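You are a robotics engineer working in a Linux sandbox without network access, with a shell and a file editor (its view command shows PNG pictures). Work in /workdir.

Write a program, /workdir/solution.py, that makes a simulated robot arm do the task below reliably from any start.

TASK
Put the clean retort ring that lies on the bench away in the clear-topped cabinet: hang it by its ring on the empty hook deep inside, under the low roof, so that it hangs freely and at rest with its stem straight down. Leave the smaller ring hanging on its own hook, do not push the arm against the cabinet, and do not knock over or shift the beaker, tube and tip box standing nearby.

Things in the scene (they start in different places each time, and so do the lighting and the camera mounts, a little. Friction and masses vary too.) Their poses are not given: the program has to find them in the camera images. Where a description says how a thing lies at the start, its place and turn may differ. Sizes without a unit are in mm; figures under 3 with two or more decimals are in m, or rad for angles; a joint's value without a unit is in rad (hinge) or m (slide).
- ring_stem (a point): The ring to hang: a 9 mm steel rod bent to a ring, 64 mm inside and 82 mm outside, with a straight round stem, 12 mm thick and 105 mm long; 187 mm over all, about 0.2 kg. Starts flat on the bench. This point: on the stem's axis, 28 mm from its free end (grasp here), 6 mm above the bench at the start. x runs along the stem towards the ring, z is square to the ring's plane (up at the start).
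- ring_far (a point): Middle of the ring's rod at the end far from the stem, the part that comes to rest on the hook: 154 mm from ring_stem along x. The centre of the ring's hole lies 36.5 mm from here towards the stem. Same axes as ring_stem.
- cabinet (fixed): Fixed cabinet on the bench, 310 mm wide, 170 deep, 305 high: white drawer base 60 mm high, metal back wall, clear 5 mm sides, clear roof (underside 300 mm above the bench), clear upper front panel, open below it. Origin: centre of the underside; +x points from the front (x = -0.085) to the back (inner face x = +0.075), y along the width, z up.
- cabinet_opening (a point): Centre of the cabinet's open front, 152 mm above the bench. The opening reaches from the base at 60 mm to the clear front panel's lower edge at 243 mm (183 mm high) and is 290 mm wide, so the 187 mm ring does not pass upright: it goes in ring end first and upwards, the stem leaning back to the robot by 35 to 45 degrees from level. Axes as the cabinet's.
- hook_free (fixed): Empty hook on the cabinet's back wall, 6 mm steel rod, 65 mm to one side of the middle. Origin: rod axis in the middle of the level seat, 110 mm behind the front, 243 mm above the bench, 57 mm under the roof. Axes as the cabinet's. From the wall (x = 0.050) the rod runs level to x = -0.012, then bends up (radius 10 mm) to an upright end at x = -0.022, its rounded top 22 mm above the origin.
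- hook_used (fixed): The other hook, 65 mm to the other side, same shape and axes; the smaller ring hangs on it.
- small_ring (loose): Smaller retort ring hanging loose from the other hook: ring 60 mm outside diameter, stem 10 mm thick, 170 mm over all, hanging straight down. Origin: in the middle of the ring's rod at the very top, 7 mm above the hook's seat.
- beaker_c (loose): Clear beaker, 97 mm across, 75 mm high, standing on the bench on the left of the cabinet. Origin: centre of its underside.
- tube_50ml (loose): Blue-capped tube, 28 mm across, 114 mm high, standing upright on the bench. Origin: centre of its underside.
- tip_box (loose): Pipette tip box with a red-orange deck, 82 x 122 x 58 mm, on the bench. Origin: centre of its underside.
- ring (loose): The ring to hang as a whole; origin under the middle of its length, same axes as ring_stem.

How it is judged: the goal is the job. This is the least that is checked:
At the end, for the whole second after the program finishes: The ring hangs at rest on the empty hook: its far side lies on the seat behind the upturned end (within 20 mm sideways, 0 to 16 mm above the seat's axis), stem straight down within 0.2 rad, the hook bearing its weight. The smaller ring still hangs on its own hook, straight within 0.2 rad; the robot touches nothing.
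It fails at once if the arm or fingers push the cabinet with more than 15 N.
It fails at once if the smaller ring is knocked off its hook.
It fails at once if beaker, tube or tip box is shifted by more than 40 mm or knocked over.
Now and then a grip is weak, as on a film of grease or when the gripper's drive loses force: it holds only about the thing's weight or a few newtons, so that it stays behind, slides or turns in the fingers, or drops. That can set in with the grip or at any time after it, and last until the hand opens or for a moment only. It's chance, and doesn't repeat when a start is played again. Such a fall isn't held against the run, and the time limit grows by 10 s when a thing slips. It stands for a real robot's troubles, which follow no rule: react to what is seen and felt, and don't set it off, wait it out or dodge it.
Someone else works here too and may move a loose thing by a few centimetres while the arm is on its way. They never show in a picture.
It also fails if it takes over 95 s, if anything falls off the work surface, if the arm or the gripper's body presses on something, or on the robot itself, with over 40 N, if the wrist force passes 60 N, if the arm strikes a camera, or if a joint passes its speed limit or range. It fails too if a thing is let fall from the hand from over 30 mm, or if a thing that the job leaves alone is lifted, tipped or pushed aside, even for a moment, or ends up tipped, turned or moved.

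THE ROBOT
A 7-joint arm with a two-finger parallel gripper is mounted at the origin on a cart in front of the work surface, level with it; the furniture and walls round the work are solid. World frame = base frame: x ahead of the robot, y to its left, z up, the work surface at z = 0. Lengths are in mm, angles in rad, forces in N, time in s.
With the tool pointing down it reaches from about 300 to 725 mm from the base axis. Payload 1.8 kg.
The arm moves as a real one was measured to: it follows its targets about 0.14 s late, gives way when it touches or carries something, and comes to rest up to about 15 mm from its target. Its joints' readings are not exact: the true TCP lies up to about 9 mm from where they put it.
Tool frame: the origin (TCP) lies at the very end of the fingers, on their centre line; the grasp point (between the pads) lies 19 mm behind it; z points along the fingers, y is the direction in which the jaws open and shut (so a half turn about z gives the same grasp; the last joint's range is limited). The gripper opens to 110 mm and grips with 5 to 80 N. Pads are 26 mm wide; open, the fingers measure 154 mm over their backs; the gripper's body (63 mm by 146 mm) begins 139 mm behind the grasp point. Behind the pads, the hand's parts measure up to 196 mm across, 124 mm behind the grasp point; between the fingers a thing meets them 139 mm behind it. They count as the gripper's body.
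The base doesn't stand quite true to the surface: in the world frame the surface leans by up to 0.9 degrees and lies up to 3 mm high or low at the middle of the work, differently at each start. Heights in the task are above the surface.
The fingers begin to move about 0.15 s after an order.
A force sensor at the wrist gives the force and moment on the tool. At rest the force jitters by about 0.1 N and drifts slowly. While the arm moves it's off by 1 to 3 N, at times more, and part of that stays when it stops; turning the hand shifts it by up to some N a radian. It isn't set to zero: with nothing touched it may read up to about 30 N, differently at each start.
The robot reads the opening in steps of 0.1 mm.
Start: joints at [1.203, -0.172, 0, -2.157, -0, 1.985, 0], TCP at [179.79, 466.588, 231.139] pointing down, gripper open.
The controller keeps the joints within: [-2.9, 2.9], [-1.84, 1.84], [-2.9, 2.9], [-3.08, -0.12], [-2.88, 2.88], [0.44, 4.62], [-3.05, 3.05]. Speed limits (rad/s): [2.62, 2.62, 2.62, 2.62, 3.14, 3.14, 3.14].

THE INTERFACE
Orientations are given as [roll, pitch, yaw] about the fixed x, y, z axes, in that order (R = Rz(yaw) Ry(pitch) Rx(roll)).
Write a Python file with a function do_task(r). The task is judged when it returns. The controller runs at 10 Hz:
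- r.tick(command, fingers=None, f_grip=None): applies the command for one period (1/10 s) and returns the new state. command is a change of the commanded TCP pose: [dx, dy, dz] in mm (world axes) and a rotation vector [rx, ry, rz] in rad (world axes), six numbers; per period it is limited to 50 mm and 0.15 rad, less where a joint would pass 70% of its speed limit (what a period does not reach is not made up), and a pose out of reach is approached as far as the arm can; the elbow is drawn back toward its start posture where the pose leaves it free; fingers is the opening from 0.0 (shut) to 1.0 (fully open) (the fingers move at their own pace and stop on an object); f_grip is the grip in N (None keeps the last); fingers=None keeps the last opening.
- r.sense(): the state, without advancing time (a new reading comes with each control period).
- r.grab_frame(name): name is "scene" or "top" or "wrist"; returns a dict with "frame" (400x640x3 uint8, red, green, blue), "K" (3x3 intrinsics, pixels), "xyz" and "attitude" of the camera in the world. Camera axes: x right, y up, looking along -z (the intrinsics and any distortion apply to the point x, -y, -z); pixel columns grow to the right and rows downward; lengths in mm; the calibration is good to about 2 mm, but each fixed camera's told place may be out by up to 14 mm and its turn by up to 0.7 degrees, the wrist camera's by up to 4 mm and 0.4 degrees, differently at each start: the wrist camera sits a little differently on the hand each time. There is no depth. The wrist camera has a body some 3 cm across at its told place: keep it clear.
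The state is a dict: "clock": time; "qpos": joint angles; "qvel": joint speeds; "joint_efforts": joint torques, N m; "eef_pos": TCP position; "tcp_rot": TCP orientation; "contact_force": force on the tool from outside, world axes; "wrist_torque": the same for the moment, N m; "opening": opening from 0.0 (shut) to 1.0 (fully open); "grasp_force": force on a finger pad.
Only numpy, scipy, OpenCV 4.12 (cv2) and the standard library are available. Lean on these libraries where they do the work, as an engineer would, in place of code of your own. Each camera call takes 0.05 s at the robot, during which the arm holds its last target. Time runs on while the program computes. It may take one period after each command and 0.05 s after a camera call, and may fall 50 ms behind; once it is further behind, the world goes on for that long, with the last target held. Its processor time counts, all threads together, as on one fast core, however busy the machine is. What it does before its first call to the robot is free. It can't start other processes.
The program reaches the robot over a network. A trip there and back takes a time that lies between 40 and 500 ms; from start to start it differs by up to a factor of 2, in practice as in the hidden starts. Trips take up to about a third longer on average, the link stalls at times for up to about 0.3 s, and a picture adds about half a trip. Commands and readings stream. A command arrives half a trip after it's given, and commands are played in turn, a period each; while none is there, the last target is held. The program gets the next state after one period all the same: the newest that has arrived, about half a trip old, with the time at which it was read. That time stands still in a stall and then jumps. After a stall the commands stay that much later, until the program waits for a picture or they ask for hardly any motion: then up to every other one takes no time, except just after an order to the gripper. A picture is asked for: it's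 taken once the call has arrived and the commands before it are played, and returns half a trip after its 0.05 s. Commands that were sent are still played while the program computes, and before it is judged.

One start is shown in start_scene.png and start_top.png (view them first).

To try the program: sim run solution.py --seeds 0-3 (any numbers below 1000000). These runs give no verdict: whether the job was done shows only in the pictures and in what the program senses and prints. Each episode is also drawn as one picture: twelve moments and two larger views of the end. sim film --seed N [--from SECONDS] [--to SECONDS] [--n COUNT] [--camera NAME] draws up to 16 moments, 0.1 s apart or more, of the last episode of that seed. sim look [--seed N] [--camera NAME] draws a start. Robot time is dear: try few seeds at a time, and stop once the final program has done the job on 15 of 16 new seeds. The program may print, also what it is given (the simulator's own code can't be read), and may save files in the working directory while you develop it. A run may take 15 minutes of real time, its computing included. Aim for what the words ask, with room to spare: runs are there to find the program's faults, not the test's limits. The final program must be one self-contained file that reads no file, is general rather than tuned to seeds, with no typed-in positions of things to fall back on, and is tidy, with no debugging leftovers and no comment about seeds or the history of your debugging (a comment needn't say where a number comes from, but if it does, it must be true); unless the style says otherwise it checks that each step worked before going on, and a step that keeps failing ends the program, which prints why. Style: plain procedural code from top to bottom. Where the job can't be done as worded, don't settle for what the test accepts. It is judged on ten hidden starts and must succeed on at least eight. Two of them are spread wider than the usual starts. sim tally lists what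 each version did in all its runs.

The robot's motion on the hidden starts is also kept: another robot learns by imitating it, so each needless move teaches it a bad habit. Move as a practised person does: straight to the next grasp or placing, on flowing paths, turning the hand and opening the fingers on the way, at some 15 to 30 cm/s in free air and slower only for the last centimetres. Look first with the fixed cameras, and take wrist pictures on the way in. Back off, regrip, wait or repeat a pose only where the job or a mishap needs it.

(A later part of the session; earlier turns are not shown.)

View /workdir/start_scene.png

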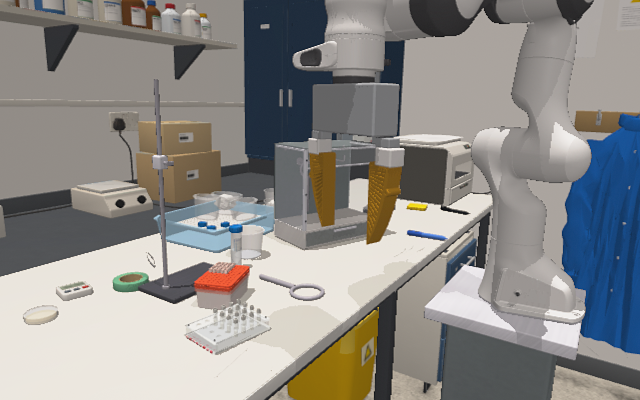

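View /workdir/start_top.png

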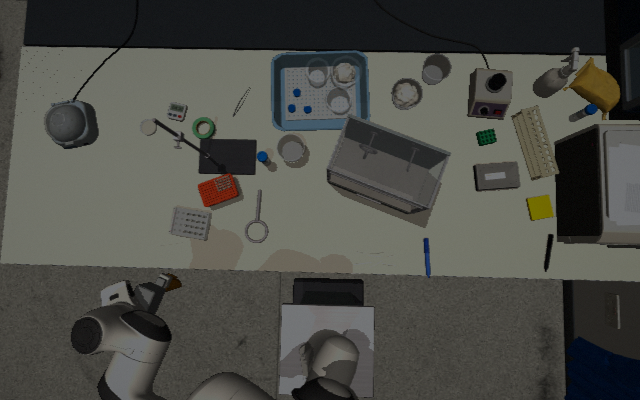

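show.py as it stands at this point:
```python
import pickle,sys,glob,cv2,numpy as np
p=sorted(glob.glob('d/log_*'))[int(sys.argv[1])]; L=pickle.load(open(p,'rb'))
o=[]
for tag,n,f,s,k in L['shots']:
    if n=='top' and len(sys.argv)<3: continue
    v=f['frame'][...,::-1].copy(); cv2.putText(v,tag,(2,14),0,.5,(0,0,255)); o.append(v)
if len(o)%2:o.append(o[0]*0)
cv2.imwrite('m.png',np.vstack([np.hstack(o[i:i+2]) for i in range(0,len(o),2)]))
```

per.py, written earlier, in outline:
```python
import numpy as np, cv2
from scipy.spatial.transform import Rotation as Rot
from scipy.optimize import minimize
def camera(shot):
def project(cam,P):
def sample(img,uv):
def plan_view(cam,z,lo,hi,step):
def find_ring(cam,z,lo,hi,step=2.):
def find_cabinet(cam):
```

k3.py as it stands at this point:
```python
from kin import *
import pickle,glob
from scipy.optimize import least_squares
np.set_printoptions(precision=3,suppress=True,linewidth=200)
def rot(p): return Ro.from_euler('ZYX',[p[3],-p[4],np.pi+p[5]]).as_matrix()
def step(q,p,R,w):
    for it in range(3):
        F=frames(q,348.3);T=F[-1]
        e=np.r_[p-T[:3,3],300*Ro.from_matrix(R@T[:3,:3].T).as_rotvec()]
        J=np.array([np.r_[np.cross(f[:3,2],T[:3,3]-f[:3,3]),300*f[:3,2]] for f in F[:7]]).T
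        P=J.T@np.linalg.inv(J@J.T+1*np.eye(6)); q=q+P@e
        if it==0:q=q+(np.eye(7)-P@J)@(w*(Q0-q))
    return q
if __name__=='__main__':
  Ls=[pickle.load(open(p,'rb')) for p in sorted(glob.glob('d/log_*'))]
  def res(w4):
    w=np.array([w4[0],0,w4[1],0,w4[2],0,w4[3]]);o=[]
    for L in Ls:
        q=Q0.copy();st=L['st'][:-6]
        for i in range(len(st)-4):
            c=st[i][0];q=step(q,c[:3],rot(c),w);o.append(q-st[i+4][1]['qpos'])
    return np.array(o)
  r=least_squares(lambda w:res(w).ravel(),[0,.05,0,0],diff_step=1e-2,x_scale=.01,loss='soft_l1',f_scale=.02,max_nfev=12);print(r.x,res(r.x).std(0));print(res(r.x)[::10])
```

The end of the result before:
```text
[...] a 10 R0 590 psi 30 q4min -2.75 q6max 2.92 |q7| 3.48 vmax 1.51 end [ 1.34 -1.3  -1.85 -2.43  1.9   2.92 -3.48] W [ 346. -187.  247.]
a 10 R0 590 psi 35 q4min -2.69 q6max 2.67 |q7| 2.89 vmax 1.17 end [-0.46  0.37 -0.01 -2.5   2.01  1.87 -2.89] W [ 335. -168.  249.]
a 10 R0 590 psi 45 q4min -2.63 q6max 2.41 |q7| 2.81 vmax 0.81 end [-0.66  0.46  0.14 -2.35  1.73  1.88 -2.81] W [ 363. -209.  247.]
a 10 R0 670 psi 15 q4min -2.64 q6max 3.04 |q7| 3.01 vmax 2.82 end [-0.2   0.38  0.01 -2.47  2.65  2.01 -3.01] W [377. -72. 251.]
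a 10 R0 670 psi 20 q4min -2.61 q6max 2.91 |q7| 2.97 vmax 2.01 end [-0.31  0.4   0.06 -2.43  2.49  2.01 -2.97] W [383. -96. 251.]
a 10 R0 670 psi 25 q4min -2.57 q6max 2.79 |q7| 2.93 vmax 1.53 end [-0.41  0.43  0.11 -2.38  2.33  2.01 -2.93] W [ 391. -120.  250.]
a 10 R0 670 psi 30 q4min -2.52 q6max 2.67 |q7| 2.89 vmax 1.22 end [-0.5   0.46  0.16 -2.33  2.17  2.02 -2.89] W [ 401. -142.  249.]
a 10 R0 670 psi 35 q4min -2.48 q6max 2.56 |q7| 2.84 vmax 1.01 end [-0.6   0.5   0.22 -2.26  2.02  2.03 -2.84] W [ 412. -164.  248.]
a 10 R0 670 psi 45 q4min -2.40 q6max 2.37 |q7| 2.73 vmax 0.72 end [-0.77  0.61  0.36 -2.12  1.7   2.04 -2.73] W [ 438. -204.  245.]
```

```bash
cd /workdir; cat > e2.py <<'E'
def do_task(r):
  try:
    s=r.sense(); arm=dict(cmd=np.r_[s['eef_pos'],s['tcp_rot'][2],0,0])
    top=look(r,'top'); A=np.radians(28)
    sc,c,yaw=find_ring(top,5,np.array([260.,-400]),np.array([700.,480]))
    _,cc,cy=find_cabinet(top); fs=free_side(top,cc,cy); side=1 if fs[0]<fs[1] else -1
    print(c,yaw,cc,cy,side); c0=c.copy()
    for h,v,t in((130,250,-.15),(40,150,-A)):
        u=np.array([np.cos(yaw),np.sin(yaw)]); g=c-u*(113-(h<100)*15)
        az=np.arctan2(g[1],g[0]); yaw=az+(yaw-az+np.pi)%(2*np.pi)-np.pi
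        move(r,arm,[(np.r_[g,h,yaw,t,0],v)],.3); hold(r,arm,1)
        w=look(r,'wrist','ring%d'%h)
        sc,c2,yaw2=find_ring(w,5,c-170,c+170,1.); print(sc,c2-c,yaw2-yaw); c=c2; yaw+=(yaw2-yaw+np.pi)%(2*np.pi)-np.pi
    cc=cc+c-c0
    u=np.array([np.cos(yaw),np.sin(yaw)]); g=c-u*113
    move(r,arm,[(np.r_[g,16,yaw,-A,0],80)]); s=hold(r,arm,2); f0=s['contact_force']
    for i in range(40):
        s=tick(r,arm,arm['cmd']-[0,0,1.5,0,0,0])
        if s['contact_force'][2]-f0[2]>3.5: break
    print(s['eef_pos'],arm['cmd'])
    hold(r,arm,1,0.,80)
    for i in range(6): s=hold(r,arm,1); print(s['opening']*110,s['grasp_force'],(s['contact_force']-f0).round(1))
    look(r,'wrist','closed')
    R=Rot.from_euler('z',cy).as_matrix()
    def P(x,z,th,y=65*side):
        th=np.radians(th); p=np.r_[x,y,z,cy,th,0]; p[:3]=R@p[:3]+np.r_[cc,0]-rotation(p).apply([149,0,0]); p[4]-=A; return p
    move(r,arm,[(arm['cmd']+[0,0,70,0,0,0],200)]); look(r,'wrist','lifted')
    up=arm['cmd'].copy();up[2]=160;up[4]=0; via=P(-130,225,28,280)
    move(r,arm,[(up,200),(via,200),(P(-125,215,30),200)]); hold(r,arm,1); look(r,'wrist','stage')
    move(r,arm,[(P(-50,218,35),100)]); hold(r,arm,1); look(r,'wrist','mid')
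    move(r,arm,[(P(-25,250,40),80),(P(-5,280,42),60),(P(22,280,44),60)]); hold(r,arm,2); look(r,'wrist','hook');look(r,'top','hook')
    move(r,arm,[(P(20,265,52),40)]); s=hold(r,arm,2); look(r,'wrist','52');f0=s['contact_force']
    for i in range(25):
        s=tick(r,arm,arm['cmd']-[0,0,1.5,0,0,0]);print((s['contact_force']-f0).round(1),s['eef_pos'].round(1))
        if s['contact_force'][2]-f0[2]>2.5: break
    look(r,'wrist','seat'); hold(r,arm,5,.3)
    move(r,arm,[(P(-30,250,52),100)])
    hold(r,arm,80);look(r,'wrist','end')
  finally:
    pickle.dump(LOG,open('d/log_%d.pkl'%time.time_ns(),'wb'))
E
cat per.py mot.py e2.py > x1.py; sim run x1.py --seeds 0; python3 show.py -1 t
```

View /workdir/m.png

```text
seed 0: ran (31.22 s, 0.09 s of it while the program computed)
  peaks (forces smoothed over 0.04 s; joint_speed as a share of its limit): {'wrist_N': 12.07, 'joint_speed': 0.53}
  printed:
    [448. 260.] 2.5918139392115798 [ 573. -236.] -0.3665191429188092 -1
    0.7061732 [-2.  3.] 0.026179938779914202
    0.3936752 [2. 1.] -0.05235987755982929
    [535.54035691 200.42080262  12.75715143] [ 5.42282998e+02  2.02927843e+02  5.02633843e+00  2.56778178e+00
     -4.88558687e-01  0.00000000e+00]
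    33.025882352941174 2.0852845589433855 [-2.4 -1.   4.6]
    33.025882352941174 2.2504854163344135 [-2.8 -1.1  5. ]
    16.0510407239819 1.42900888225995 [0.9 0.  3.1]
    6.697556561085973 80.32775661940832 [-5.  -1.4  9.4]
    6.697556561085973 80.34715268582659 [-5.5 -1.4 10.6]
    6.697556561085973 80.34821273005946 [-5.4 -1.5 10.8]
    [ 2.7 -1.7 -0.9] [ 477.  -261.7  134.6]
    [ 2.7 -1.7 -1.1] [ 477.  -261.7  134.6]
    [ 2.8 -1.5 -1.1] [ 477.1 -261.7  134.5]
    [ 2.5 -1.3 -0.7] [ 477.5 -261.8  134.1]
    [ 3.2 -1.3 -0.9] [ 477.9 -262.   133.1]
    [ 2.8 -2.  -1.1] [ 478.2 -262.1  131.7]
    [ 2.9 -1.6 -1. ] [ 478.4 -262.2  130.5]
    [ 3.1 -1.4 -0.2] [ 478.7 -262.4  128.8]
    [ 2.8 -1.7 -0.7] [ 478.9 -262.5  127.6]
    [ 2.9 -1.4 -0.5] [ 479.1 -262.6  125.7]
    [ 2.9 -1.7 -1.1] [ 479.1 -262.6  124.5]
    [ 2.9 -1.5 -0.5] [ 479.2 -262.6  123.2]
    [ 3.  -1.3 -0.9] [ 479.2 -262.5  121.6]
    [ 2.9 -1.4 -1. ] [ 479.2 -262.5  120.3]
    [ 2.8 -1.7 -1.1] [ 479.2 -262.5  118.5]
    [ 2.6 -1.3 -0.6] [ 479.2 -262.4  116.9]
    [ 2.7 -1.8 -1. ] [ 479.2 -262.4  115.4]
    [ 2.7 -1.8 -1.2] [ 479.3 -262.4  114.2]
    [ 2.8 -1.6 -1. ] [ 479.3 -262.4  112.6]
    [ 3.4 -1.6 -0.7] [ 479.3 -262.4  111.2]
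    [ 2.9 -1.2 -0.9] [ 479.4 -262.4  109.6]
    [ 3.3 -1.5 -0.7] [ 479.4 -262.4  108.1]
    [ 2.6 -1.7 -0.9] [ 479.4 -262.4  106.6]
    [ 3.  -1.9 -0.7] [ 479.4 -262.3  105.3]
    [ 3.  -1.5 -1.1] [ 479.5 -262.3  103.6]
seed 0 drawn, picture: /workdir/pics/film_5_0.png
1 run
```

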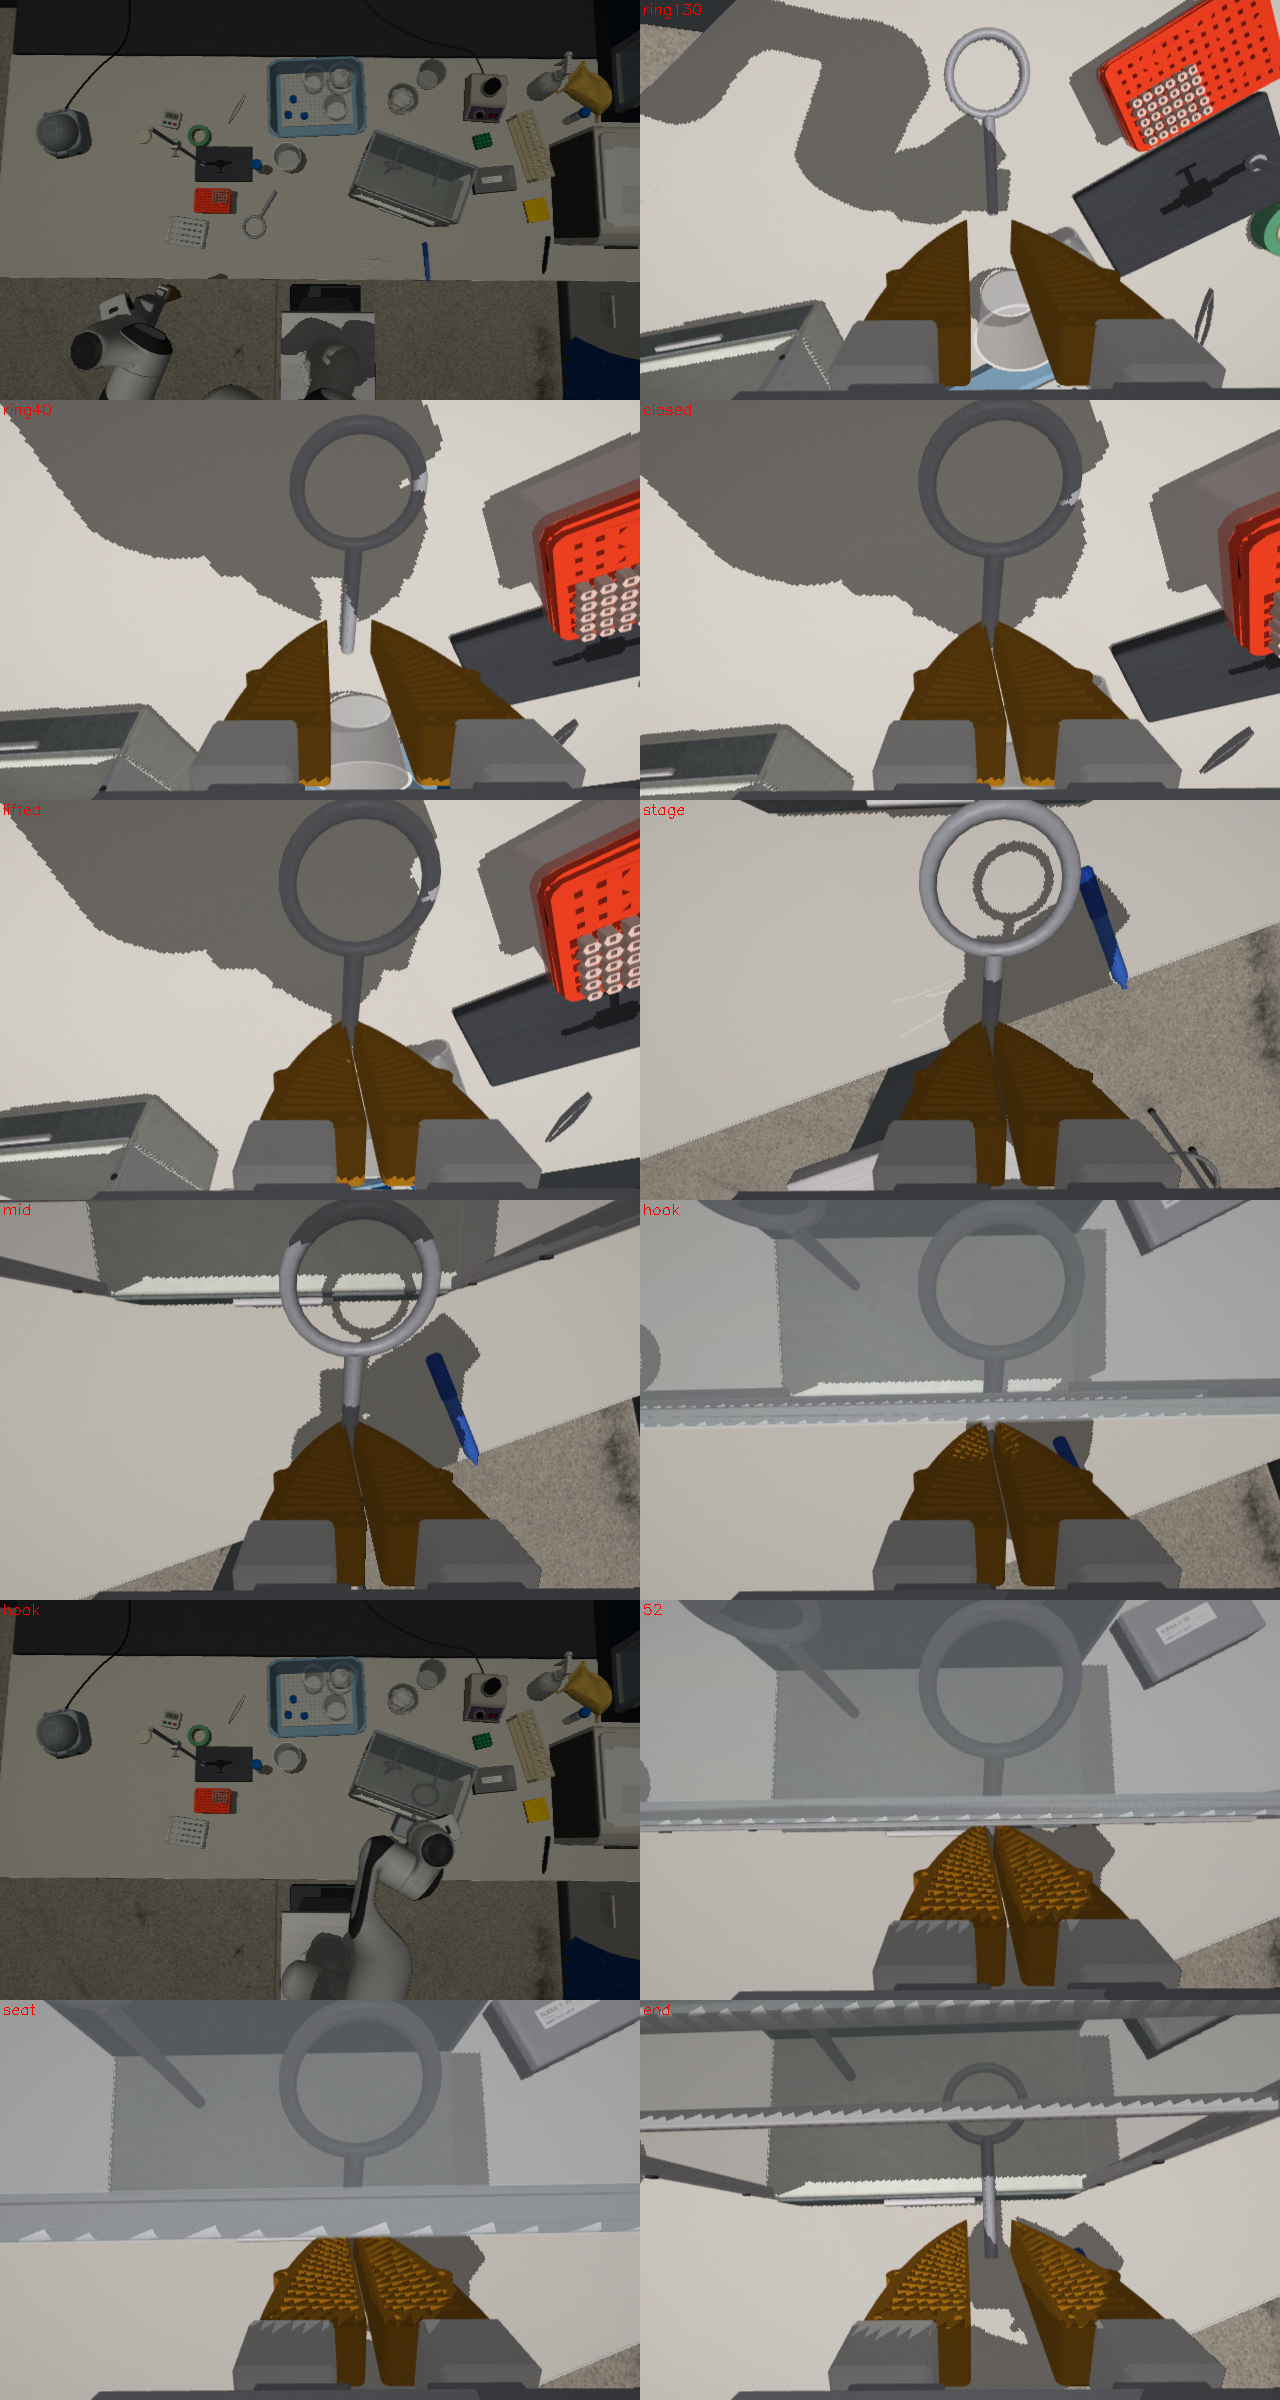

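```bash
cd /workdir; cat > v1.py <<'E'
from per import *
import pickle,glob
from scipy.optimize import least_squares
np.set_printoptions(precision=2,suppress=True,linewidth=200)
L=pickle.load(open(sorted(glob.glob('d/log_*'))[-1],'rb'))
S={(t,n):camera(f) for t,n,f,s,k in L['shots']}
for t,n,f,s,k in L['shots'][1:]: print(t,L['st'][k-1][0][:3]-s['eef_pos'],L['st'][k-1][0][3:5]-[s['tcp_rot'][2],-s['tcp_rot'][1]],s['qpos'])
pts=[('52',(75,155,60),(467,65)),('52',(75,-155,60),(467,65))]
pts=[('52',(75,155,60),(136,68)),('52',(75,-155,60),(467,65)),('seat',(75,155,60),(115,55)),('seat',(75,-155,60),(481,53)),('mid',(-85,155,60),(110,90)),('mid',(-85,-155,60),(482,86)),('hook',(-85,155,60),(150,194)),('hook',(-85,-155,60),(466,189))]
def W(x,P):return np.array(P,float)@Rot.from_euler('z',x[3]).as_matrix().T+x[:3]
r=least_squares(lambda x:np.concatenate([project(S[t,'wrist'],W(x,P))-uv for t,P,uv in pts]),[573,-236,0,-.36]);print(r.x,r.fun)
def draw(cam,x,k,box):
    v=cv2.resize(cv2.convertScaleAbs(cam['img'][...,::-1],alpha=1.9 if k>3 else 1.15),None,fx=k,fy=k,interpolation=cv2.INTER_CUBIC)
    E=[((sx,-155,z),(sx,155,z)) for sx in(-85,85) for z in(0,60,243,305)]+[((-85,sy,z),(85,sy,z)) for sy in(-155,155) for z in(0,60,305)]+[((sx,sy,0),(sx,sy,305)) for sx in(-85,85) for sy in(-155,155)]+[((3,y,243),(75,y,243)) for y in(65,-65)]
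    for a,b in E:
        for p in project(cam,W(x,np.linspace(a,b,14))):
            if np.abs(p).max()<2000:cv2.circle(v,tuple(np.rint((p+.5)*k-.5).astype(int)),1,(0,0,255),-1)
    return v[box[0]*k:box[1]*k,box[2]*k:box[3]*k]
cv2.imwrite('m.png',np.vstack([draw(S['mid','wrist'],r.x,2,(0,130,0,640)),draw(S['hook','wrist'],r.x,2,(0,240,0,640)),draw(S['end','wrist'],r.x,2,(0,240,0,640)),draw(S['','top'],r.x,8,(120,235,335,495))]))
E
python3 v1.py
```

View /workdir/m.png

```text
ring130 [5.67 5.48 2.59] [ 0.02 -0.  ] [ 0.75  0.08 -0.34 -2.17 -0.14  2.32 -2.07]
ring40 [1.88 1.58 2.59] [-0.01 -0.01] [ 0.8   0.19 -0.28 -2.37 -0.83  2.64 -1.37]
closed [ 4.98  0.14 -7.89] [-0.01 -0.  ] [ 0.76  0.26 -0.26 -2.34 -0.89  2.67 -1.27]
lifted [-3.99 -2.68 12.07] [0.   0.01] [ 0.73  0.17 -0.22 -2.33 -0.82  2.58 -1.36]
stage [ 2.   -2.31 12.32] [0.01 0.06] [-0.21 -0.47 -0.37 -2.68 -0.19  2.2  -0.04]
mid [ 7.98 -5.25 13.02] [0.   0.06] [-0.27 -0.29 -0.28 -2.59 -0.1   2.37 -0.1 ]
hook [12.88 -7.6  16.6 ] [0.   0.07] [-0.36 -0.22 -0.16 -2.46  0.    2.46 -0.15]
hook [12.9  -7.53 16.55] [0.   0.07] [-0.37 -0.22 -0.16 -2.46  0.    2.46 -0.15]
52 [ 5.64 -5.51 13.34] [0.   0.06] [-0.38 -0.19 -0.14 -2.59  0.09  2.75 -0.23]
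seat [ 3.13 -4.66 10.66] [0.   0.06] [-0.41 -0.1  -0.1  -2.6   0.17  2.85 -0.3 ]
end [-8.23 -0.49 11.61] [0.02 0.04] [-0.45 -0.27 -0.08 -2.72  0.17  2.82 -0.31]
[ 573.13 -257.48   21.98   -0.36] [ 8.09 -1.94 -5.6  -3.27  6.57 -4.56 -3.62 -8.06 -3.15  5.26  6.36  3.56 -1.54  4.63 -8.16  5.46]
```

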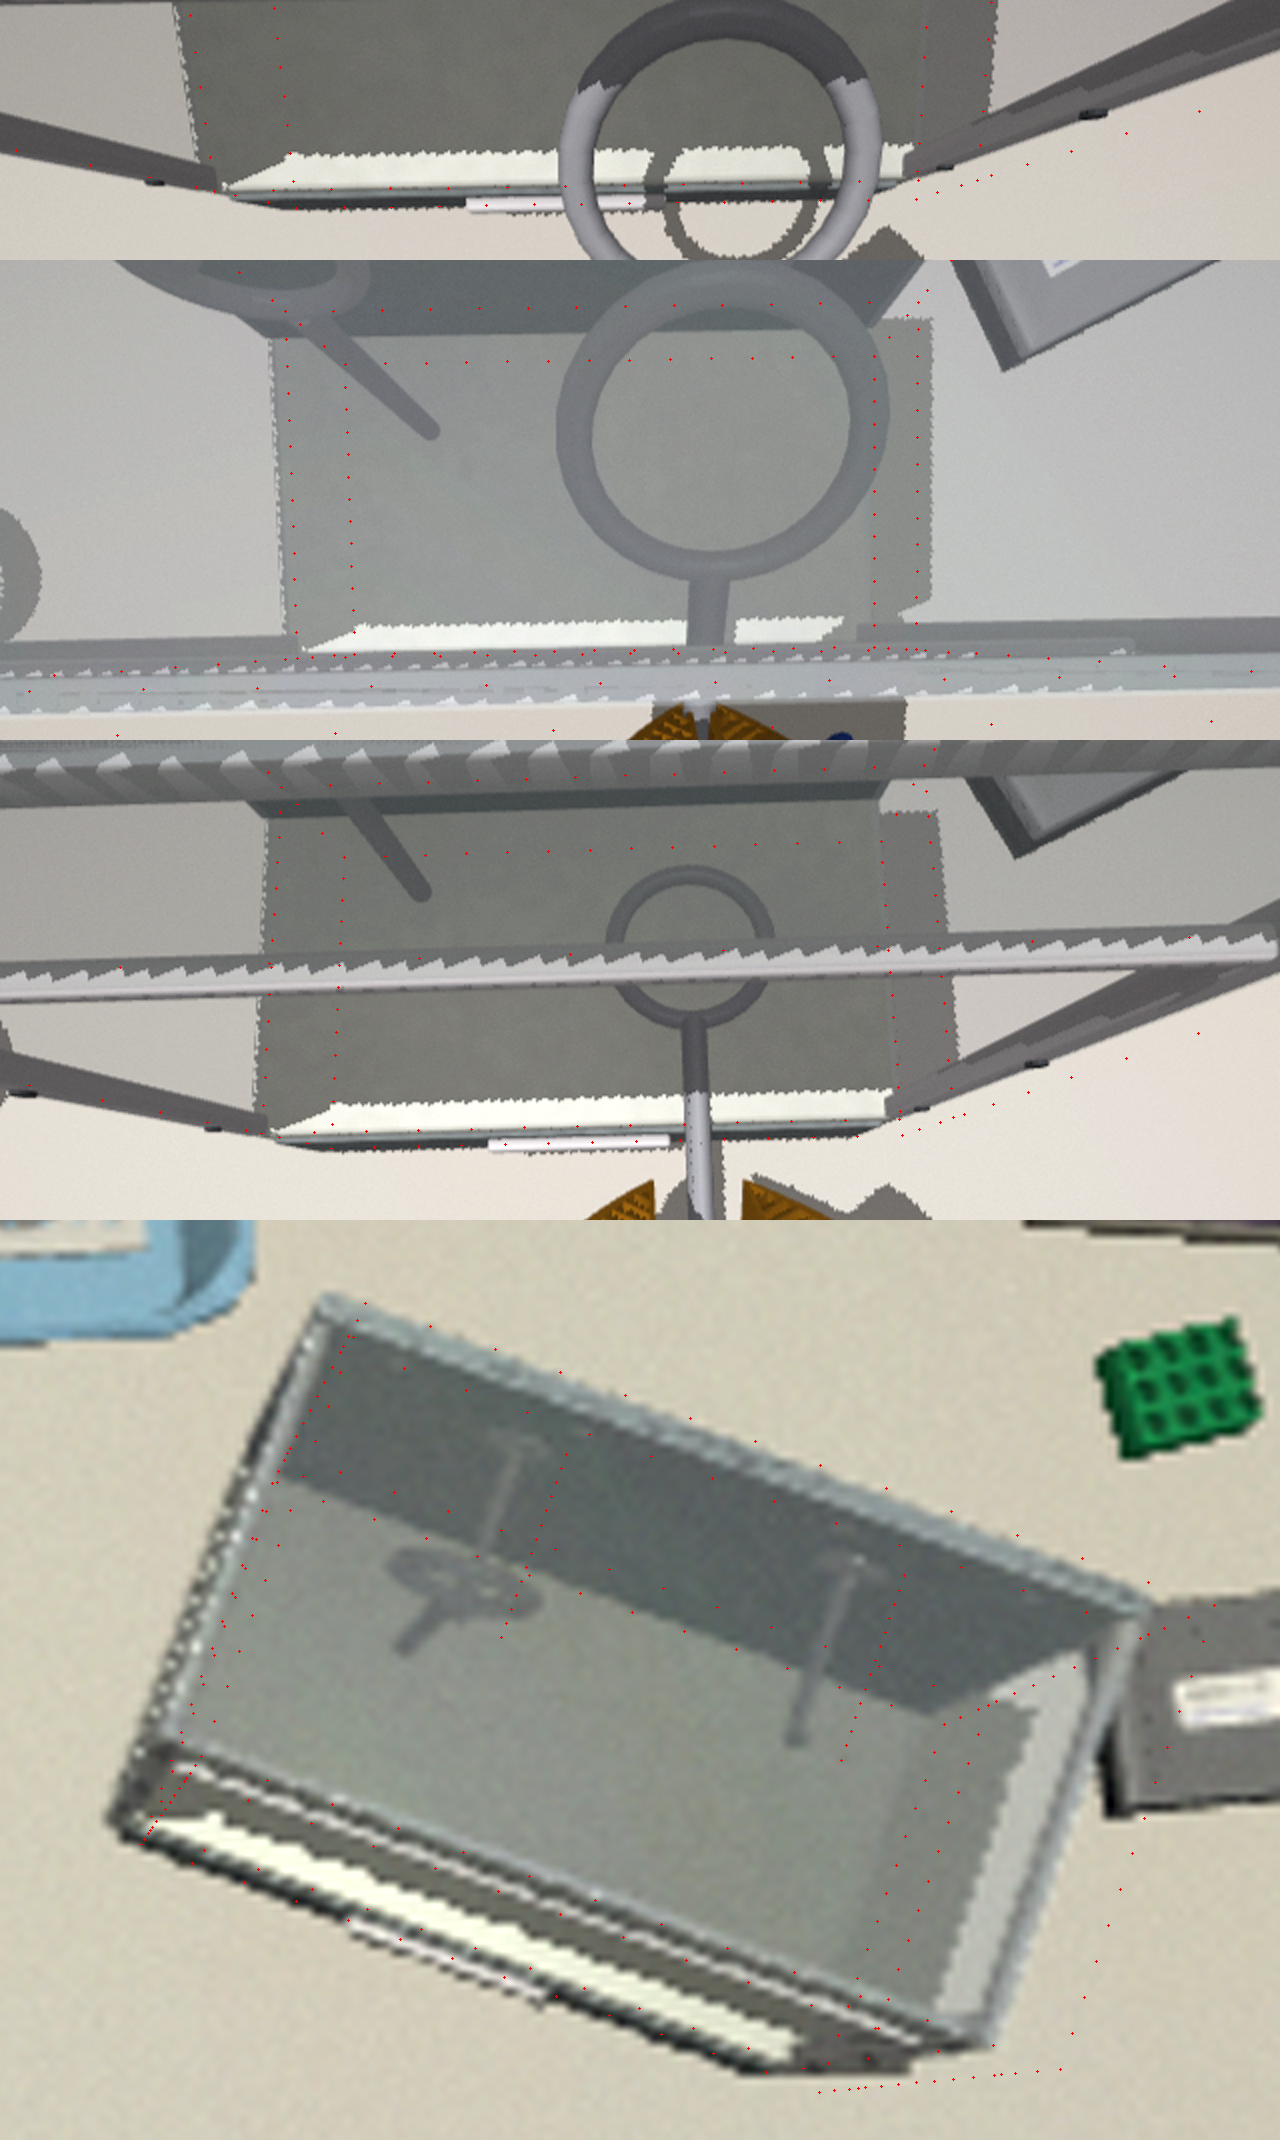

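```bash
cd /workdir; python3 - <<'E'
s=open('v1.py').read()
import re
a=s.index("pts=[('52',(75,155,60),(136");b=s.index("def W(")
s=s[:a]+"pts=[('end',(75,155,60),(134,38.5)),('end',(75,-155,60),(439,28.5)),('hook',(75,155,60),(136,39.5)),('hook',(75,-155,60),(435,34.5)),('end',(-85,155,60),(130,196)),('end',(-85,-155,60),(449,190)),('mid',(-85,155,60),(106,95)),('mid',(-85,-155,60),(459,87))]\n"+s[b:]
s=s.replace("for t,n,f,s,k in L['shots'][1:]: print","for t,n,f,s,k in []: print")
s=s.replace("cv2.imwrite('m.png',np.vstack([","cv2.imwrite('m.png',np.vstack([draw(S['mid','wrist'],r.x,4,(0,120,0,320)),draw(S['end','wrist'],r.x,4,(0,220,320,640)),").replace("draw(S['mid','wrist'],r.x,2,(0,130,0,640)),","").replace("alpha=1.9 if k>3","alpha=1.9 if k>5").replace("draw(S['end','wrist'],r.x,2,(0,240,0,640))","draw(S['52','wrist'],r.x,2,(0,240,0,640))").replace(",draw(S['','top'],r.x,8,(120,235,335,495))","")
open('v1.py','w').write(s)
E
python3 v1.py; sim film --seed 0 --from 17 --to 23 --n 4 --camera scene
```

View /workdir/m.png

```text
[ 582.94 -244.39    3.23   -0.35] [ 1.81  2.94 -0.44  2.02  1.46  1.32  0.42  0.49 -2.7  -0.71  1.4  -3.55 -2.57 -1.18  1.01 -0.11]
picture: /workdir/pics/part_0_0.png
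```

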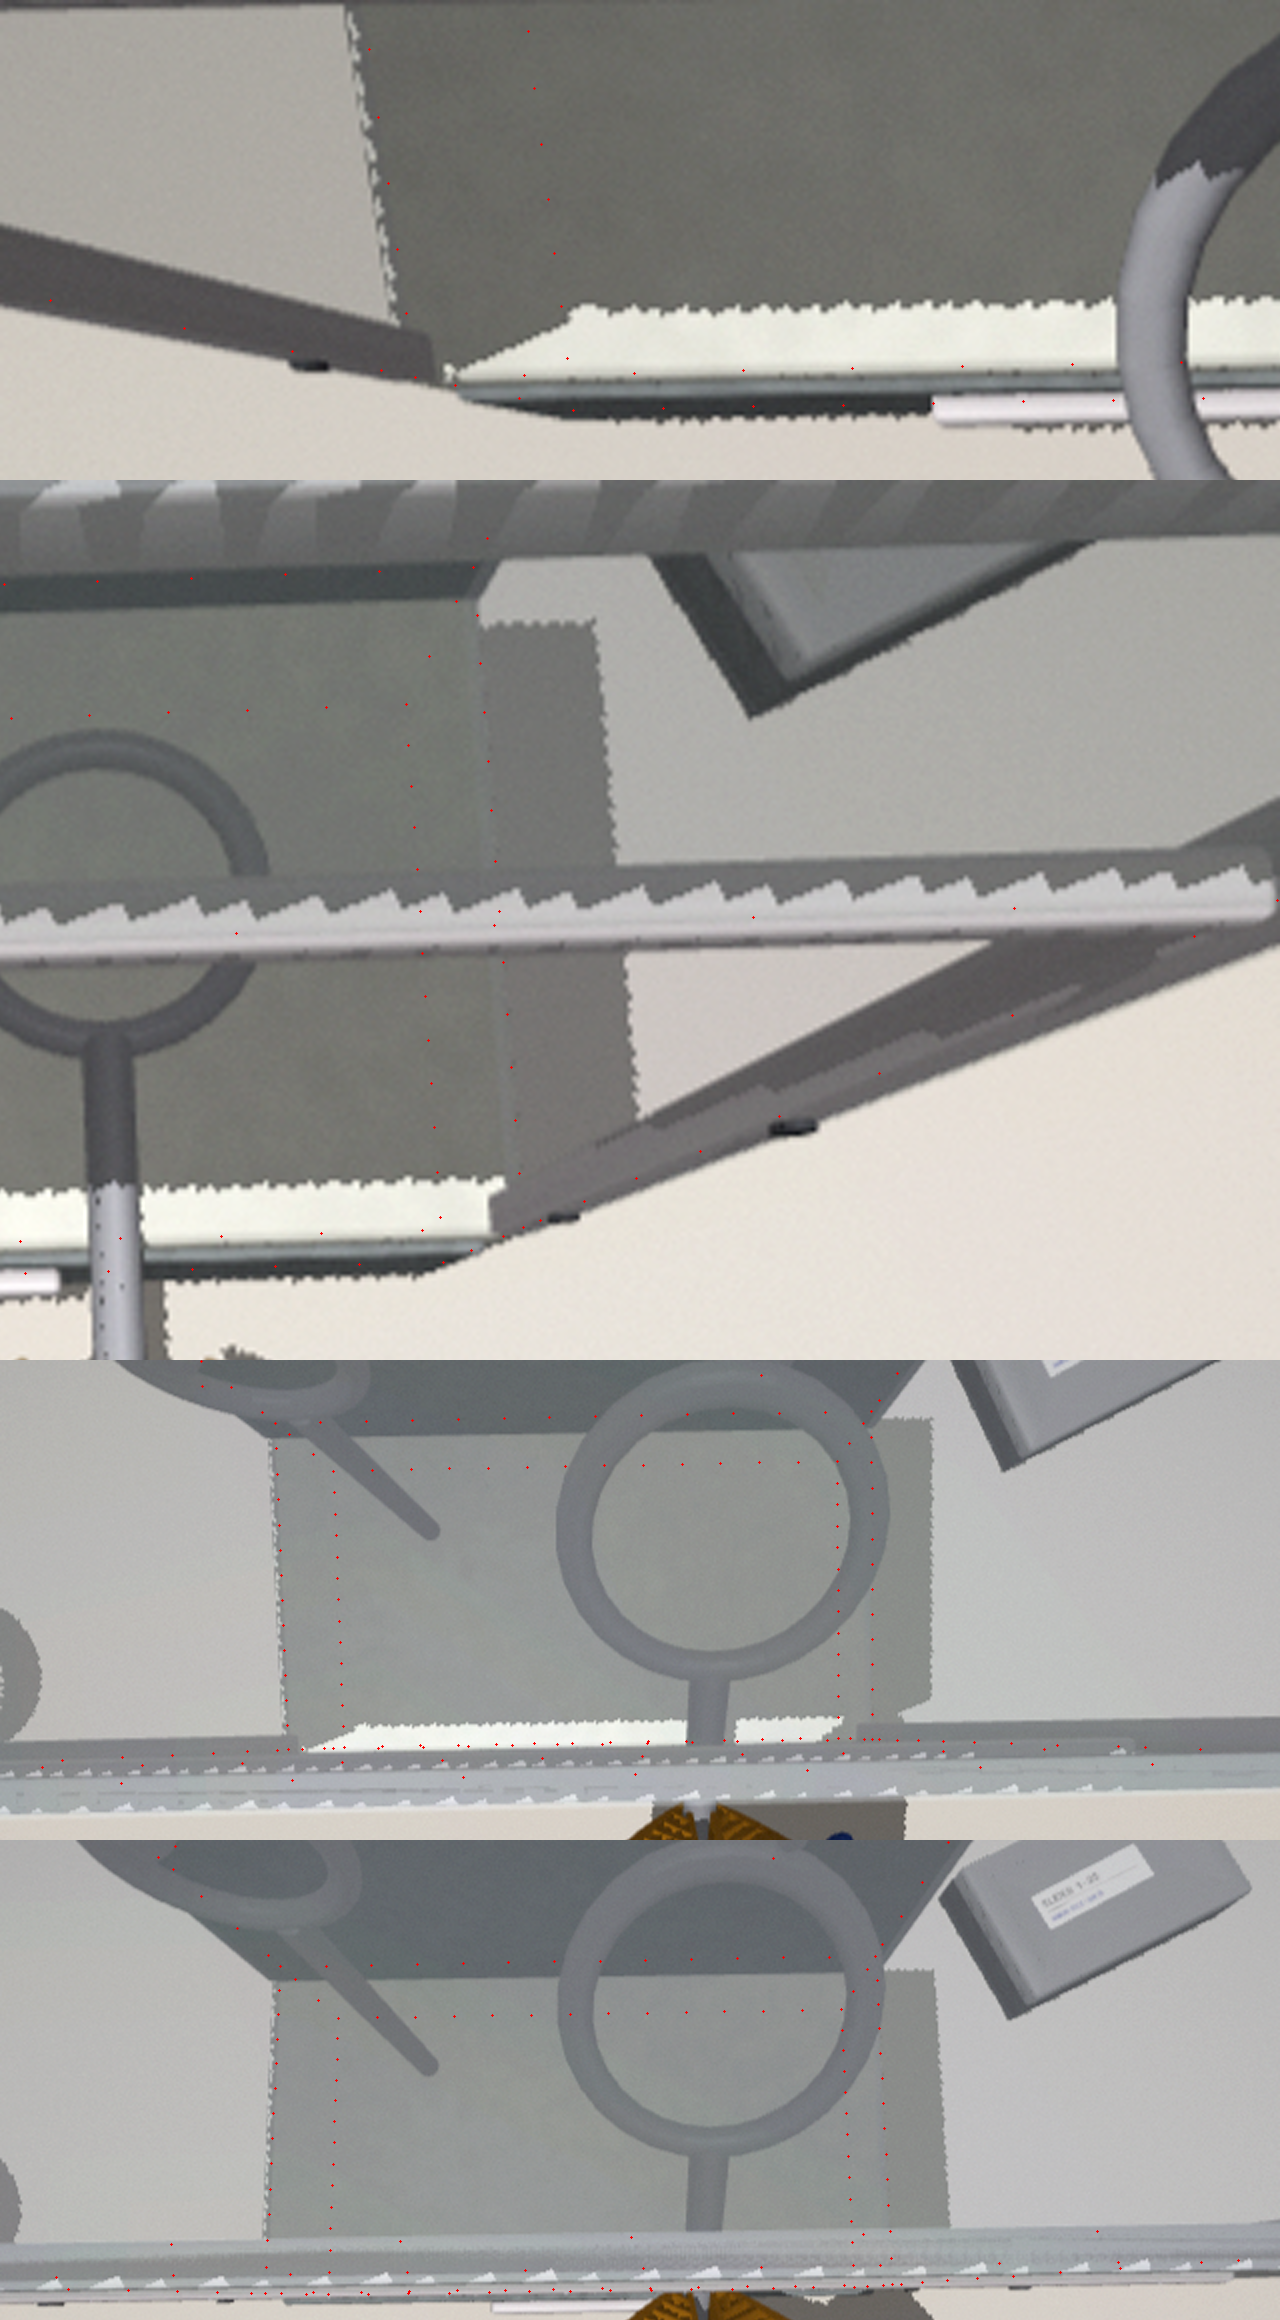

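```bash
cd /workdir; cat > k6.py <<'E'
from k3 import *
L=pickle.load(open(sorted(glob.glob('d/log_*'))[-1],'rb'))
q=Q0.copy();w=np.array([0,0,.07,0,.07,0,0]);sh={k:t for t,n,f,s,k in L['shots']}
st=L['st'];Q=[]
for c,s in st: q=step(q,c[:3],rot(c),w);Q.append(q)
for i in list(range(40,205,2)):
    c,s=st[i]; print(i,sh.get(i,'') or sh.get(i-1,''),'%.2f'%s['clock'],((Q[i-3]-s['qpos'])*1000).round(),((Q[i-2]-Q[i-3])*1e3).round(),(st[i-3][0][:3]-s['eef_pos']).round(),s['contact_force'].round(1))
E
python3 k6.py
```

```text
40  4.94 [ 23.  17. -28.  14.  -6.  15.  16.] [ 1.  4. -2.  1. -2.  3.  3.] [ 7.  2. -1.] [ 1.4  3.9 -7.8]
42  5.14 [ 29.  20. -34.  15.  -3.  17.  14.] [ 1.  4. -2.  1. -2.  3.  3.] [ 7.  3. -2.] [ 0.5  3.6 -8.7]
44  5.35 [ 37.  24. -41.  14.   2.  21.  12.] [ 2.  4. -2.  1. -2.  3.  3.] [ 7.  3. -3.] [-0.   3.7 -5. ]
46  5.54 [ 43.  31. -49.  16.   4.  27.  12.] [ 2.  4. -2.  1. -2.  3.  3.] [ 7.  3. -6.] [-0.7  3.3 -4. ]
48  5.72 [ 50.  35. -56.  15.   9.  27.  10.] [ 2.  0. -2. -0.  1.  0. -0.] [ 6.  1. -8.] [ 2.6  4.4 -5.6]
50  5.94 [ 56.  34. -62.  13.  11.  27.   8.] [ 2.  0. -2. -0.  1.  0. -0.] [ 5.  0. -8.] [-3.8  2.9  1.9]
52 closed 6.42 [ 65.  34. -72.  12.  15.  30.   6.] [ 2.  0. -2. -0.  1.  0. -0.] [ 5.  0. -8.] [-4.2  2.9  2.4]
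54  6.62 [ 73.  35. -80.   9.  16.  34.   5.] [ -3. -60.  10. -10.  36. -46. -50.] [ 4. -0. -9.] [  0.2   4.  -10. ]
56  6.82 [ 82. -37. -83. -13.  43.  -6. -46.] [ -3. -33.   8.  -1.  19. -29. -27.] [ 1. -1. 16.] [  1.7   3.4 -11.6]
58 lifted 7.28 [ 87. -13. -91. -16.  33.   6. -31.] [ -5. -12.   7.   0.   6. -12. -10.] [-5. -3.  1.] [  1.1   4.1 -11.3]
60  7.49 [  52.  -51.  -69.    5.   70.  -22. -100.] [ -39.  -11.   13.   56.  172.  -76. -173.] [ 6. -1. 26.] [ -0.2   5.3 -11.1]
62  7.67 [  40.  -30.  -60.   45.  106.  -66. -127.] [-32.  11.   1.  70. 101. -96. -66.] [ 3.  5. 28.] [  0.    3.9 -10.5]
64  7.89 [ 45.   0. -58.  45.  87. -62. -85.] [-15.  -5.   1.  11.  26. -29.  63.] [-4. 10. 14.] [ 2.9  4.4 -7.5]
66  8.09 [ 41. -17. -55.  20.  76. -48. -44.] [ -6. -16.   3. -19.  -3.   4. 117.] [-7.  8. 14.] [ 1.2  4.4 -9.7]
68  8.28 [ 32. -48. -51. -16.  68. -24. -23.] [ -7. -16.   5. -20.  -5.   5. 121.] [-10.   3.  17.] [  2.4   4.9 -10.4]
70  8.47 [ 24. -69. -45. -40.  59.  -8.  -7.] [ -8. -16.   6. -20.  -4.   4. 120.] [-11.   1.  18.] [ 0.7  4.4 -9.4]
72  8.69 [ 20. -76. -37. -50.  50.   6. -18.] [ -9. -16.   7. -19.  -4.   4. 120.] [-11.   2.  18.] [  1.8   4.2 -10.2]
74  8.90 [ 16. -81. -29. -57.  43.  17. -19.] [-11. -16.   8. -19.  -3.   3. 119.] [-10.   3.  18.] [  2.4   3.7 -10.3]
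76  9.07 [  8. -91. -19. -68.  33.  24.  20.] [-12. -16.   9. -18.  -2.   3. 119.] [-11.   3.  18.] [ 2.3  4.  -9.3]
78  9.29 [  4. -94. -10. -70.  22.  30.  12.] [-13. -16.  10. -18.  -2.   3. 118.] [-9.  3. 18.] [  3.4   4.3 -10.8]
80  9.45 [  -6. -103.    3.  -80.   13.   35.   70.] [-14. -16.  11. -18.  -1.   2. 117.] [-11.   2.  18.] [ 3.3  4.6 -9. ]
82  9.69 [ -8. -99.  12. -75.   3.  39.  54.] [-15. -16.  11. -17.   0.   2. 116.] [-8.  3. 17.] [  3.8   4.  -10. ]
84  9.89 [ -15. -101.   22.  -78.   -5.   42.   78.] [-16. -16.  12. -17.   1.   1. 114.] [-7.  2. 17.] [  2.1   4.1 -10.5]
86  10.08 [ -20. -103.   31.  -77.  -11.   41.   98.] [-17. -20.   7. -21.   0.   2.  86.] [-7.  2. 17.] [  3.8   4.7 -10. ]
88  10.29 [ -22. -105.   32.  -75.  -16.   35.   83.] [-20. -29.  -7. -30.  -6.   2.  18.] [-7. -0. 17.] [ 3.3  3.5 -9.6]
90  10.49 [ -15. -113.   18.  -79.  -31.   33.   58.] [-23. -33. -17. -32. -12.   1. -27.] [-7. -6. 16.] [ 4.   2.8 -9.9]
92  10.68 [ -16. -120.   11.  -82.  -48.   32.   21.] [-26. -30. -19. -27. -14.  -0. -34.] [ -7. -11.  15.] [ 4.3  3.2 -7.9]
94  10.87 [ -23. -125.    8.  -82.  -52.   30.    7.] [-30. -26. -19. -22. -16.  -1. -37.] [ -7. -13.  15.] [  2.1   2.2 -10.1]
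96  11.09 [ -20. -117.   12.  -72.  -47.   28.   10.] [-34. -20. -19. -16. -16.  -1. -40.] [-5. -7. 14.] [  3.7   1.8 -10.3]
98  11.30 [ -21. -115.   12.  -67.  -44.   26.    9.] [-36. -13. -20. -10. -15.   0. -43.] [-3. -6. 14.] [ 2.4  2.3 -9.2]
100  11.50 [ -25. -112.   11.  -64.  -43.   25.    4.] [-37.  -6. -20.  -4. -14.   2. -45.] [-3. -6. 14.] [  3.3   3.  -12.7]
102  11.67 [ -41. -109.    3.  -60.  -46.   26.  -15.] [-36.   2. -19.   2. -10.   4. -46.] [ -5. -13.  14.] [ 3.1  2.3 -9.1]
104  11.89 [ -32. -100.    8.  -54.  -41.   26.   -6.] [-27.   7.  -8.   4.  -2.   5. -34.] [-2. -8. 14.] [  3.5   1.2 -10.9]
106 stage 12.42 [ -3. -87.   6. -46. -37.  24.  20.] [-17.   4.   7.   1.   6.   3. -15.] [ 3.  1. 12.] [  2.8   3.9 -10.1]
108  12.61 [-32. -81.  22. -45. -22.  17.  -1.] [-3. 33.  7. 16. 15. 29. -9.] [-2. -2. 11.] [ 2.4  4.6 -9.7]
110  12.81 [-32. -37.  25. -18.  -1.  22. -12.] [-5. 26.  8. 13. 14. 22. -8.] [ 4. -5.  9.] [ 2.6  4.  -9.7]
112  13.02 [-30. -26.  24.  -7.   0.  20. -12.] [-4. 27.  8. 15. 14. 22. -8.] [ 6. -7. 10.] [  3.6   2.3 -10.3]
114  13.22 [-28. -29.  22. -10.  -1.  23. -11.] [-5. 23.  8. 13. 13. 18. -7.] [ 6. -6. 11.] [ 3.   3.  -9.8]
116  13.42 [-28. -32.  21. -14.   2.  30. -13.] [-7. 12.  9.  7.  9.  9. -5.] [ 8. -6. 12.] [ 3.9  3.8 -9.6]
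118 mid 13.85 [-19. -41.  13. -21.   2.  35. -12.] [-9.  1.  9. -0.  5.  0. -3.] [ 8. -5. 13.] [  2.9   3.4 -10. ]
120  14.06 [-27. -41.  21. -20.   5.  33. -15.] [-7.  0.  8.  4.  7. 10. -4.] [ 7. -5. 14.] [ 3.   4.4 -9.6]
122  14.26 [-27. -40.  21. -22.   6.  35. -16.] [-6.  1.  7.  6.  7. 10. -4.] [ 7. -5. 13.] [  3.3   2.9 -10.6]
124  14.47 [-25. -39.  19. -24.   7.  39. -16.] [-5.  1.  7.  9.  6.  2. -3.] [ 7. -5. 13.] [ 3.3  3.5 -9.6]
126  14.68 [-25. -36.  19. -22.   9.  40. -17.] [-5.  2.  7. 11.  5. -3. -3.] [ 7. -5. 13.] [  3.2   3.4 -10. ]
128  14.87 [-24. -33.  19. -18.  11.  34. -18.] [-4.  4.  6. 11.  5. -0. -3.] [ 7. -5. 13.] [  2.7   3.  -10.7]
130  15.07 [-23. -28.  18. -16.  11.  37. -18.] [-3. 10.  5.  9.  6.  7. -3.] [ 7. -5. 12.] [ 2.7  3.8 -9.1]
132  15.28 [-22. -24.  17. -15.  11.  41. -18.] [-3. 14.  4.  8.  7. 11. -4.] [ 8. -6. 12.] [ 3.3  3.4 -9.8]
134  15.47 [-21. -24.  17. -14.  13.  47. -19.] [-3.  9.  4.  6.  5.  8. -3.] [10. -7. 14.] [  2.2   3.8 -10. ]
136 hook 16.17 [-11. -27.   7. -13.  12.  54. -17.] [-4.  0.  4.  0.  2. -0. -1.] [13. -8. 17.] [ 0.9  4.9 -9.7]
138  16.36 [-19. -28.  15. -12.  12.  49. -17.] [ -2.  -1.   2. -23.   8.  43.  -8.] [12. -7. 17.] [ -0.1   4.9 -10.2]
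140  16.57 [-18. -35.  15. -27.  12.  64. -16.] [ -1.   1.   1. -18.   8.  36.  -8.] [11. -7. 16.] [-0.3  5.  -9.6]
142  16.74 [-17. -34.  14. -41.  18.  87. -22.] [  0.   3.  -0. -18.  11.  38. -10.] [10. -7. 13.] [-0.2  5.4 -8.9]
144  16.96 [-13. -30.  12. -40.  18.  83. -22.] [  2.   4.  -1. -14.  12.  33. -11.] [ 8. -6. 11.] [-0.1  4.4 -8.5]
146  17.16 [ -9. -26.   8. -38.  19.  81. -23.] [ 1.  2.  0. -7.  8. 16. -7.] [ 7. -6. 11.] [ 0.2  5.5 -7.8]
148 52 17.67 [ -3. -33.   1. -35.  15.  66. -21.] [-2.  0.  2.  0.  1. -0. -1.] [ 6. -5. 13.] [ 2.9  3.3 -9.6]
150  17.88 [ -6. -33.   4. -35.  16.  66. -22.] [-1.  3.  1. -1.  3.  4. -3.] [ 6. -5. 13.] [ 3.   3.5 -9.8]
152  18.08 [ -5. -31.   3. -37.  17.  69. -22.] [-1.  3.  1. -1.  3.  4. -3.] [ 5. -5. 12.] [ 3.4  3.6 -9.6]
154  18.27 [ -3. -32.   2. -40.  18.  71. -23.] [-0.  3.  1. -1.  3.  4. -3.] [ 4. -5. 11.] [ 3.1  3.3 -9.7]
156  18.46 [ -2. -33.   1. -42.  18.  72. -24.] [-0.  3.  1. -1.  3.  4. -3.] [ 4. -4. 11.] [ 3.   3.2 -9.4]
158  18.67 [  0. -34.  -1. -43.  19.  73. -24.] [-0.  3.  1. -1.  3.  4. -3.] [ 4. -4. 11.] [ 3.1  3.2 -9.8]
160  18.88 [  2. -34.  -3. -43.  19.  73. -25.] [-0.  3.  1. -1.  3.  4. -3.] [ 3. -4. 11.] [ 3.2  3.7 -9.6]
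162  19.08 [  4. -33.  -5. -43.  20.  73. -25.] [ 0.  4.  0. -1.  3.  4. -3.] [ 3. -4. 11.] [ 3.   3.3 -9.8]
164  19.29 [  7. -34.  -7. -43.  20.  73. -25.] [ 0.  4.  0. -1.  3.  4. -3.] [ 3. -5. 11.] [ 2.9  3.2 -9.7]
166  19.48 [  9. -33.  -9. -43.  21.  74. -26.] [ 0.  4.  0. -1.  4.  4. -3.] [ 3. -5. 11.] [ 3.   3.4 -9.7]
168  19.68 [ 11. -33. -10. -43.  22.  74. -27.] [ 1.  4.  0. -1.  4.  4. -3.] [ 3. -5. 11.] [ 3.   3.7 -9.6]
170  19.88 [ 13. -33. -12. -43.  23.  74. -28.] [ 1.  4.  0. -1.  4.  4. -3.] [ 3. -5. 11.] [ 2.8  3.2 -9.6]
172  20.08 [ 15. -32. -14. -43.  24.  75. -29.] [ 1.  4.  0. -1.  4.  4. -3.] [ 3. -5. 11.] [ 3.2  3.4 -9.8]
174 seat 20.55 [ 18. -38. -18. -42.  23.  70. -27.] [ 1.  4. -0. -1.  4.  4. -4.] [ 3. -5. 13.] [ 3.3  3.2 -9.6]
176  20.75 [ 20. -34. -18. -43.  26.  68. -31.] [-1.  0.  1.  0.  0. -0. -0.] [ 2. -4. 11.] [ 2.7  3.2 -7.6]
178  20.97 [ 20. -34. -19. -43.  26.  62. -31.] [-1.  0.  1.  0.  0. -0. -0.] [ 0. -3. 10.] [ 3.2  3.3 -7.4]
180  21.14 [ 22. -34. -20. -43.  27.  62. -31.] [-10. -43.   4. -32. -16. -11.   9.] [ 1. -2. 10.] [ 3.5  3.7 -7. ]
182  21.36 [ 13. -83. -17. -74.   0.  43. -16.] [ -9. -35.   3. -24. -11. -11.   6.] [-9.  4. 16.] [ 3.5  3.2 -6.7]
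184  21.56 [  7. -92. -14. -77. -21.  35.  -3.] [ -7. -28.   2. -18.  -8. -11.   3.] [-11.   4.  16.] [ 2.4  3.7 -7.9]
186  21.75 [  4. -84. -13. -70. -33.  34.   4.] [ -2. -10.   0.  -6.  -3.  -4.   1.] [-11.   2.  13.] [ 3.   4.5 -7.1]
188  21.95 [  5. -70. -15. -60. -36.  35.   6.] [ 1. -0. -1. -0. -1.  0.  0.] [-9.  0. 11.] [ 3.1  3.5 -7. ]
190  22.15 [  6. -69. -17. -58. -37.  35.   7.] [ 0. -0. -1. -0. -1.  0.  0.] [-8. -0. 12.] [ 3.1  3.5 -7.4]
192  22.36 [  7. -69. -18. -58. -38.  35.   7.] [ 0. -0. -1. -0. -0.  0.  0.] [-8. -1. 12.] [ 3.2  3.5 -7.1]
194  22.56 [  8. -69. -19. -58. -39.  35.   8.] [ 0. -0. -0. -0. -0.  0.  0.] [-8. -1. 12.] [ 3.3  3.2 -7.2]
196  22.75 [  9. -69. -20. -58. -40.  35.   9.] [ 0. -0. -0. -0. -0.  0.  0.] [-8. -1. 12.] [ 3.4  3.4 -7.4]
198  22.97 [  9. -69. -21. -58. -41.  35.   9.] [ 0. -0. -0. -0. -0.  0.  0.] [-8. -1. 12.] [ 3.2  3.1 -7.3]
200  23.14 [ 10. -69. -21. -58. -42.  35.  10.] [ 0. -0. -0. -0. -0.  0.  0.] [-8. -1. 12.] [ 3.3  3.5 -7.4]
202  23.35 [ 11. -69. -22. -58. -42.  35.  10.] [ 0. -0. -0. -0. -0.  0.  0.] [-8. -1. 12.] [ 3.4  3.4 -7.3]
204  23.57 [ 11. -69. -23. -58. -43.  35.  11.] [ 0. -0. -0. -0. -0.  0.  0.] [-8. -1. 12.] [ 3.4  3.3 -7.3]
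```

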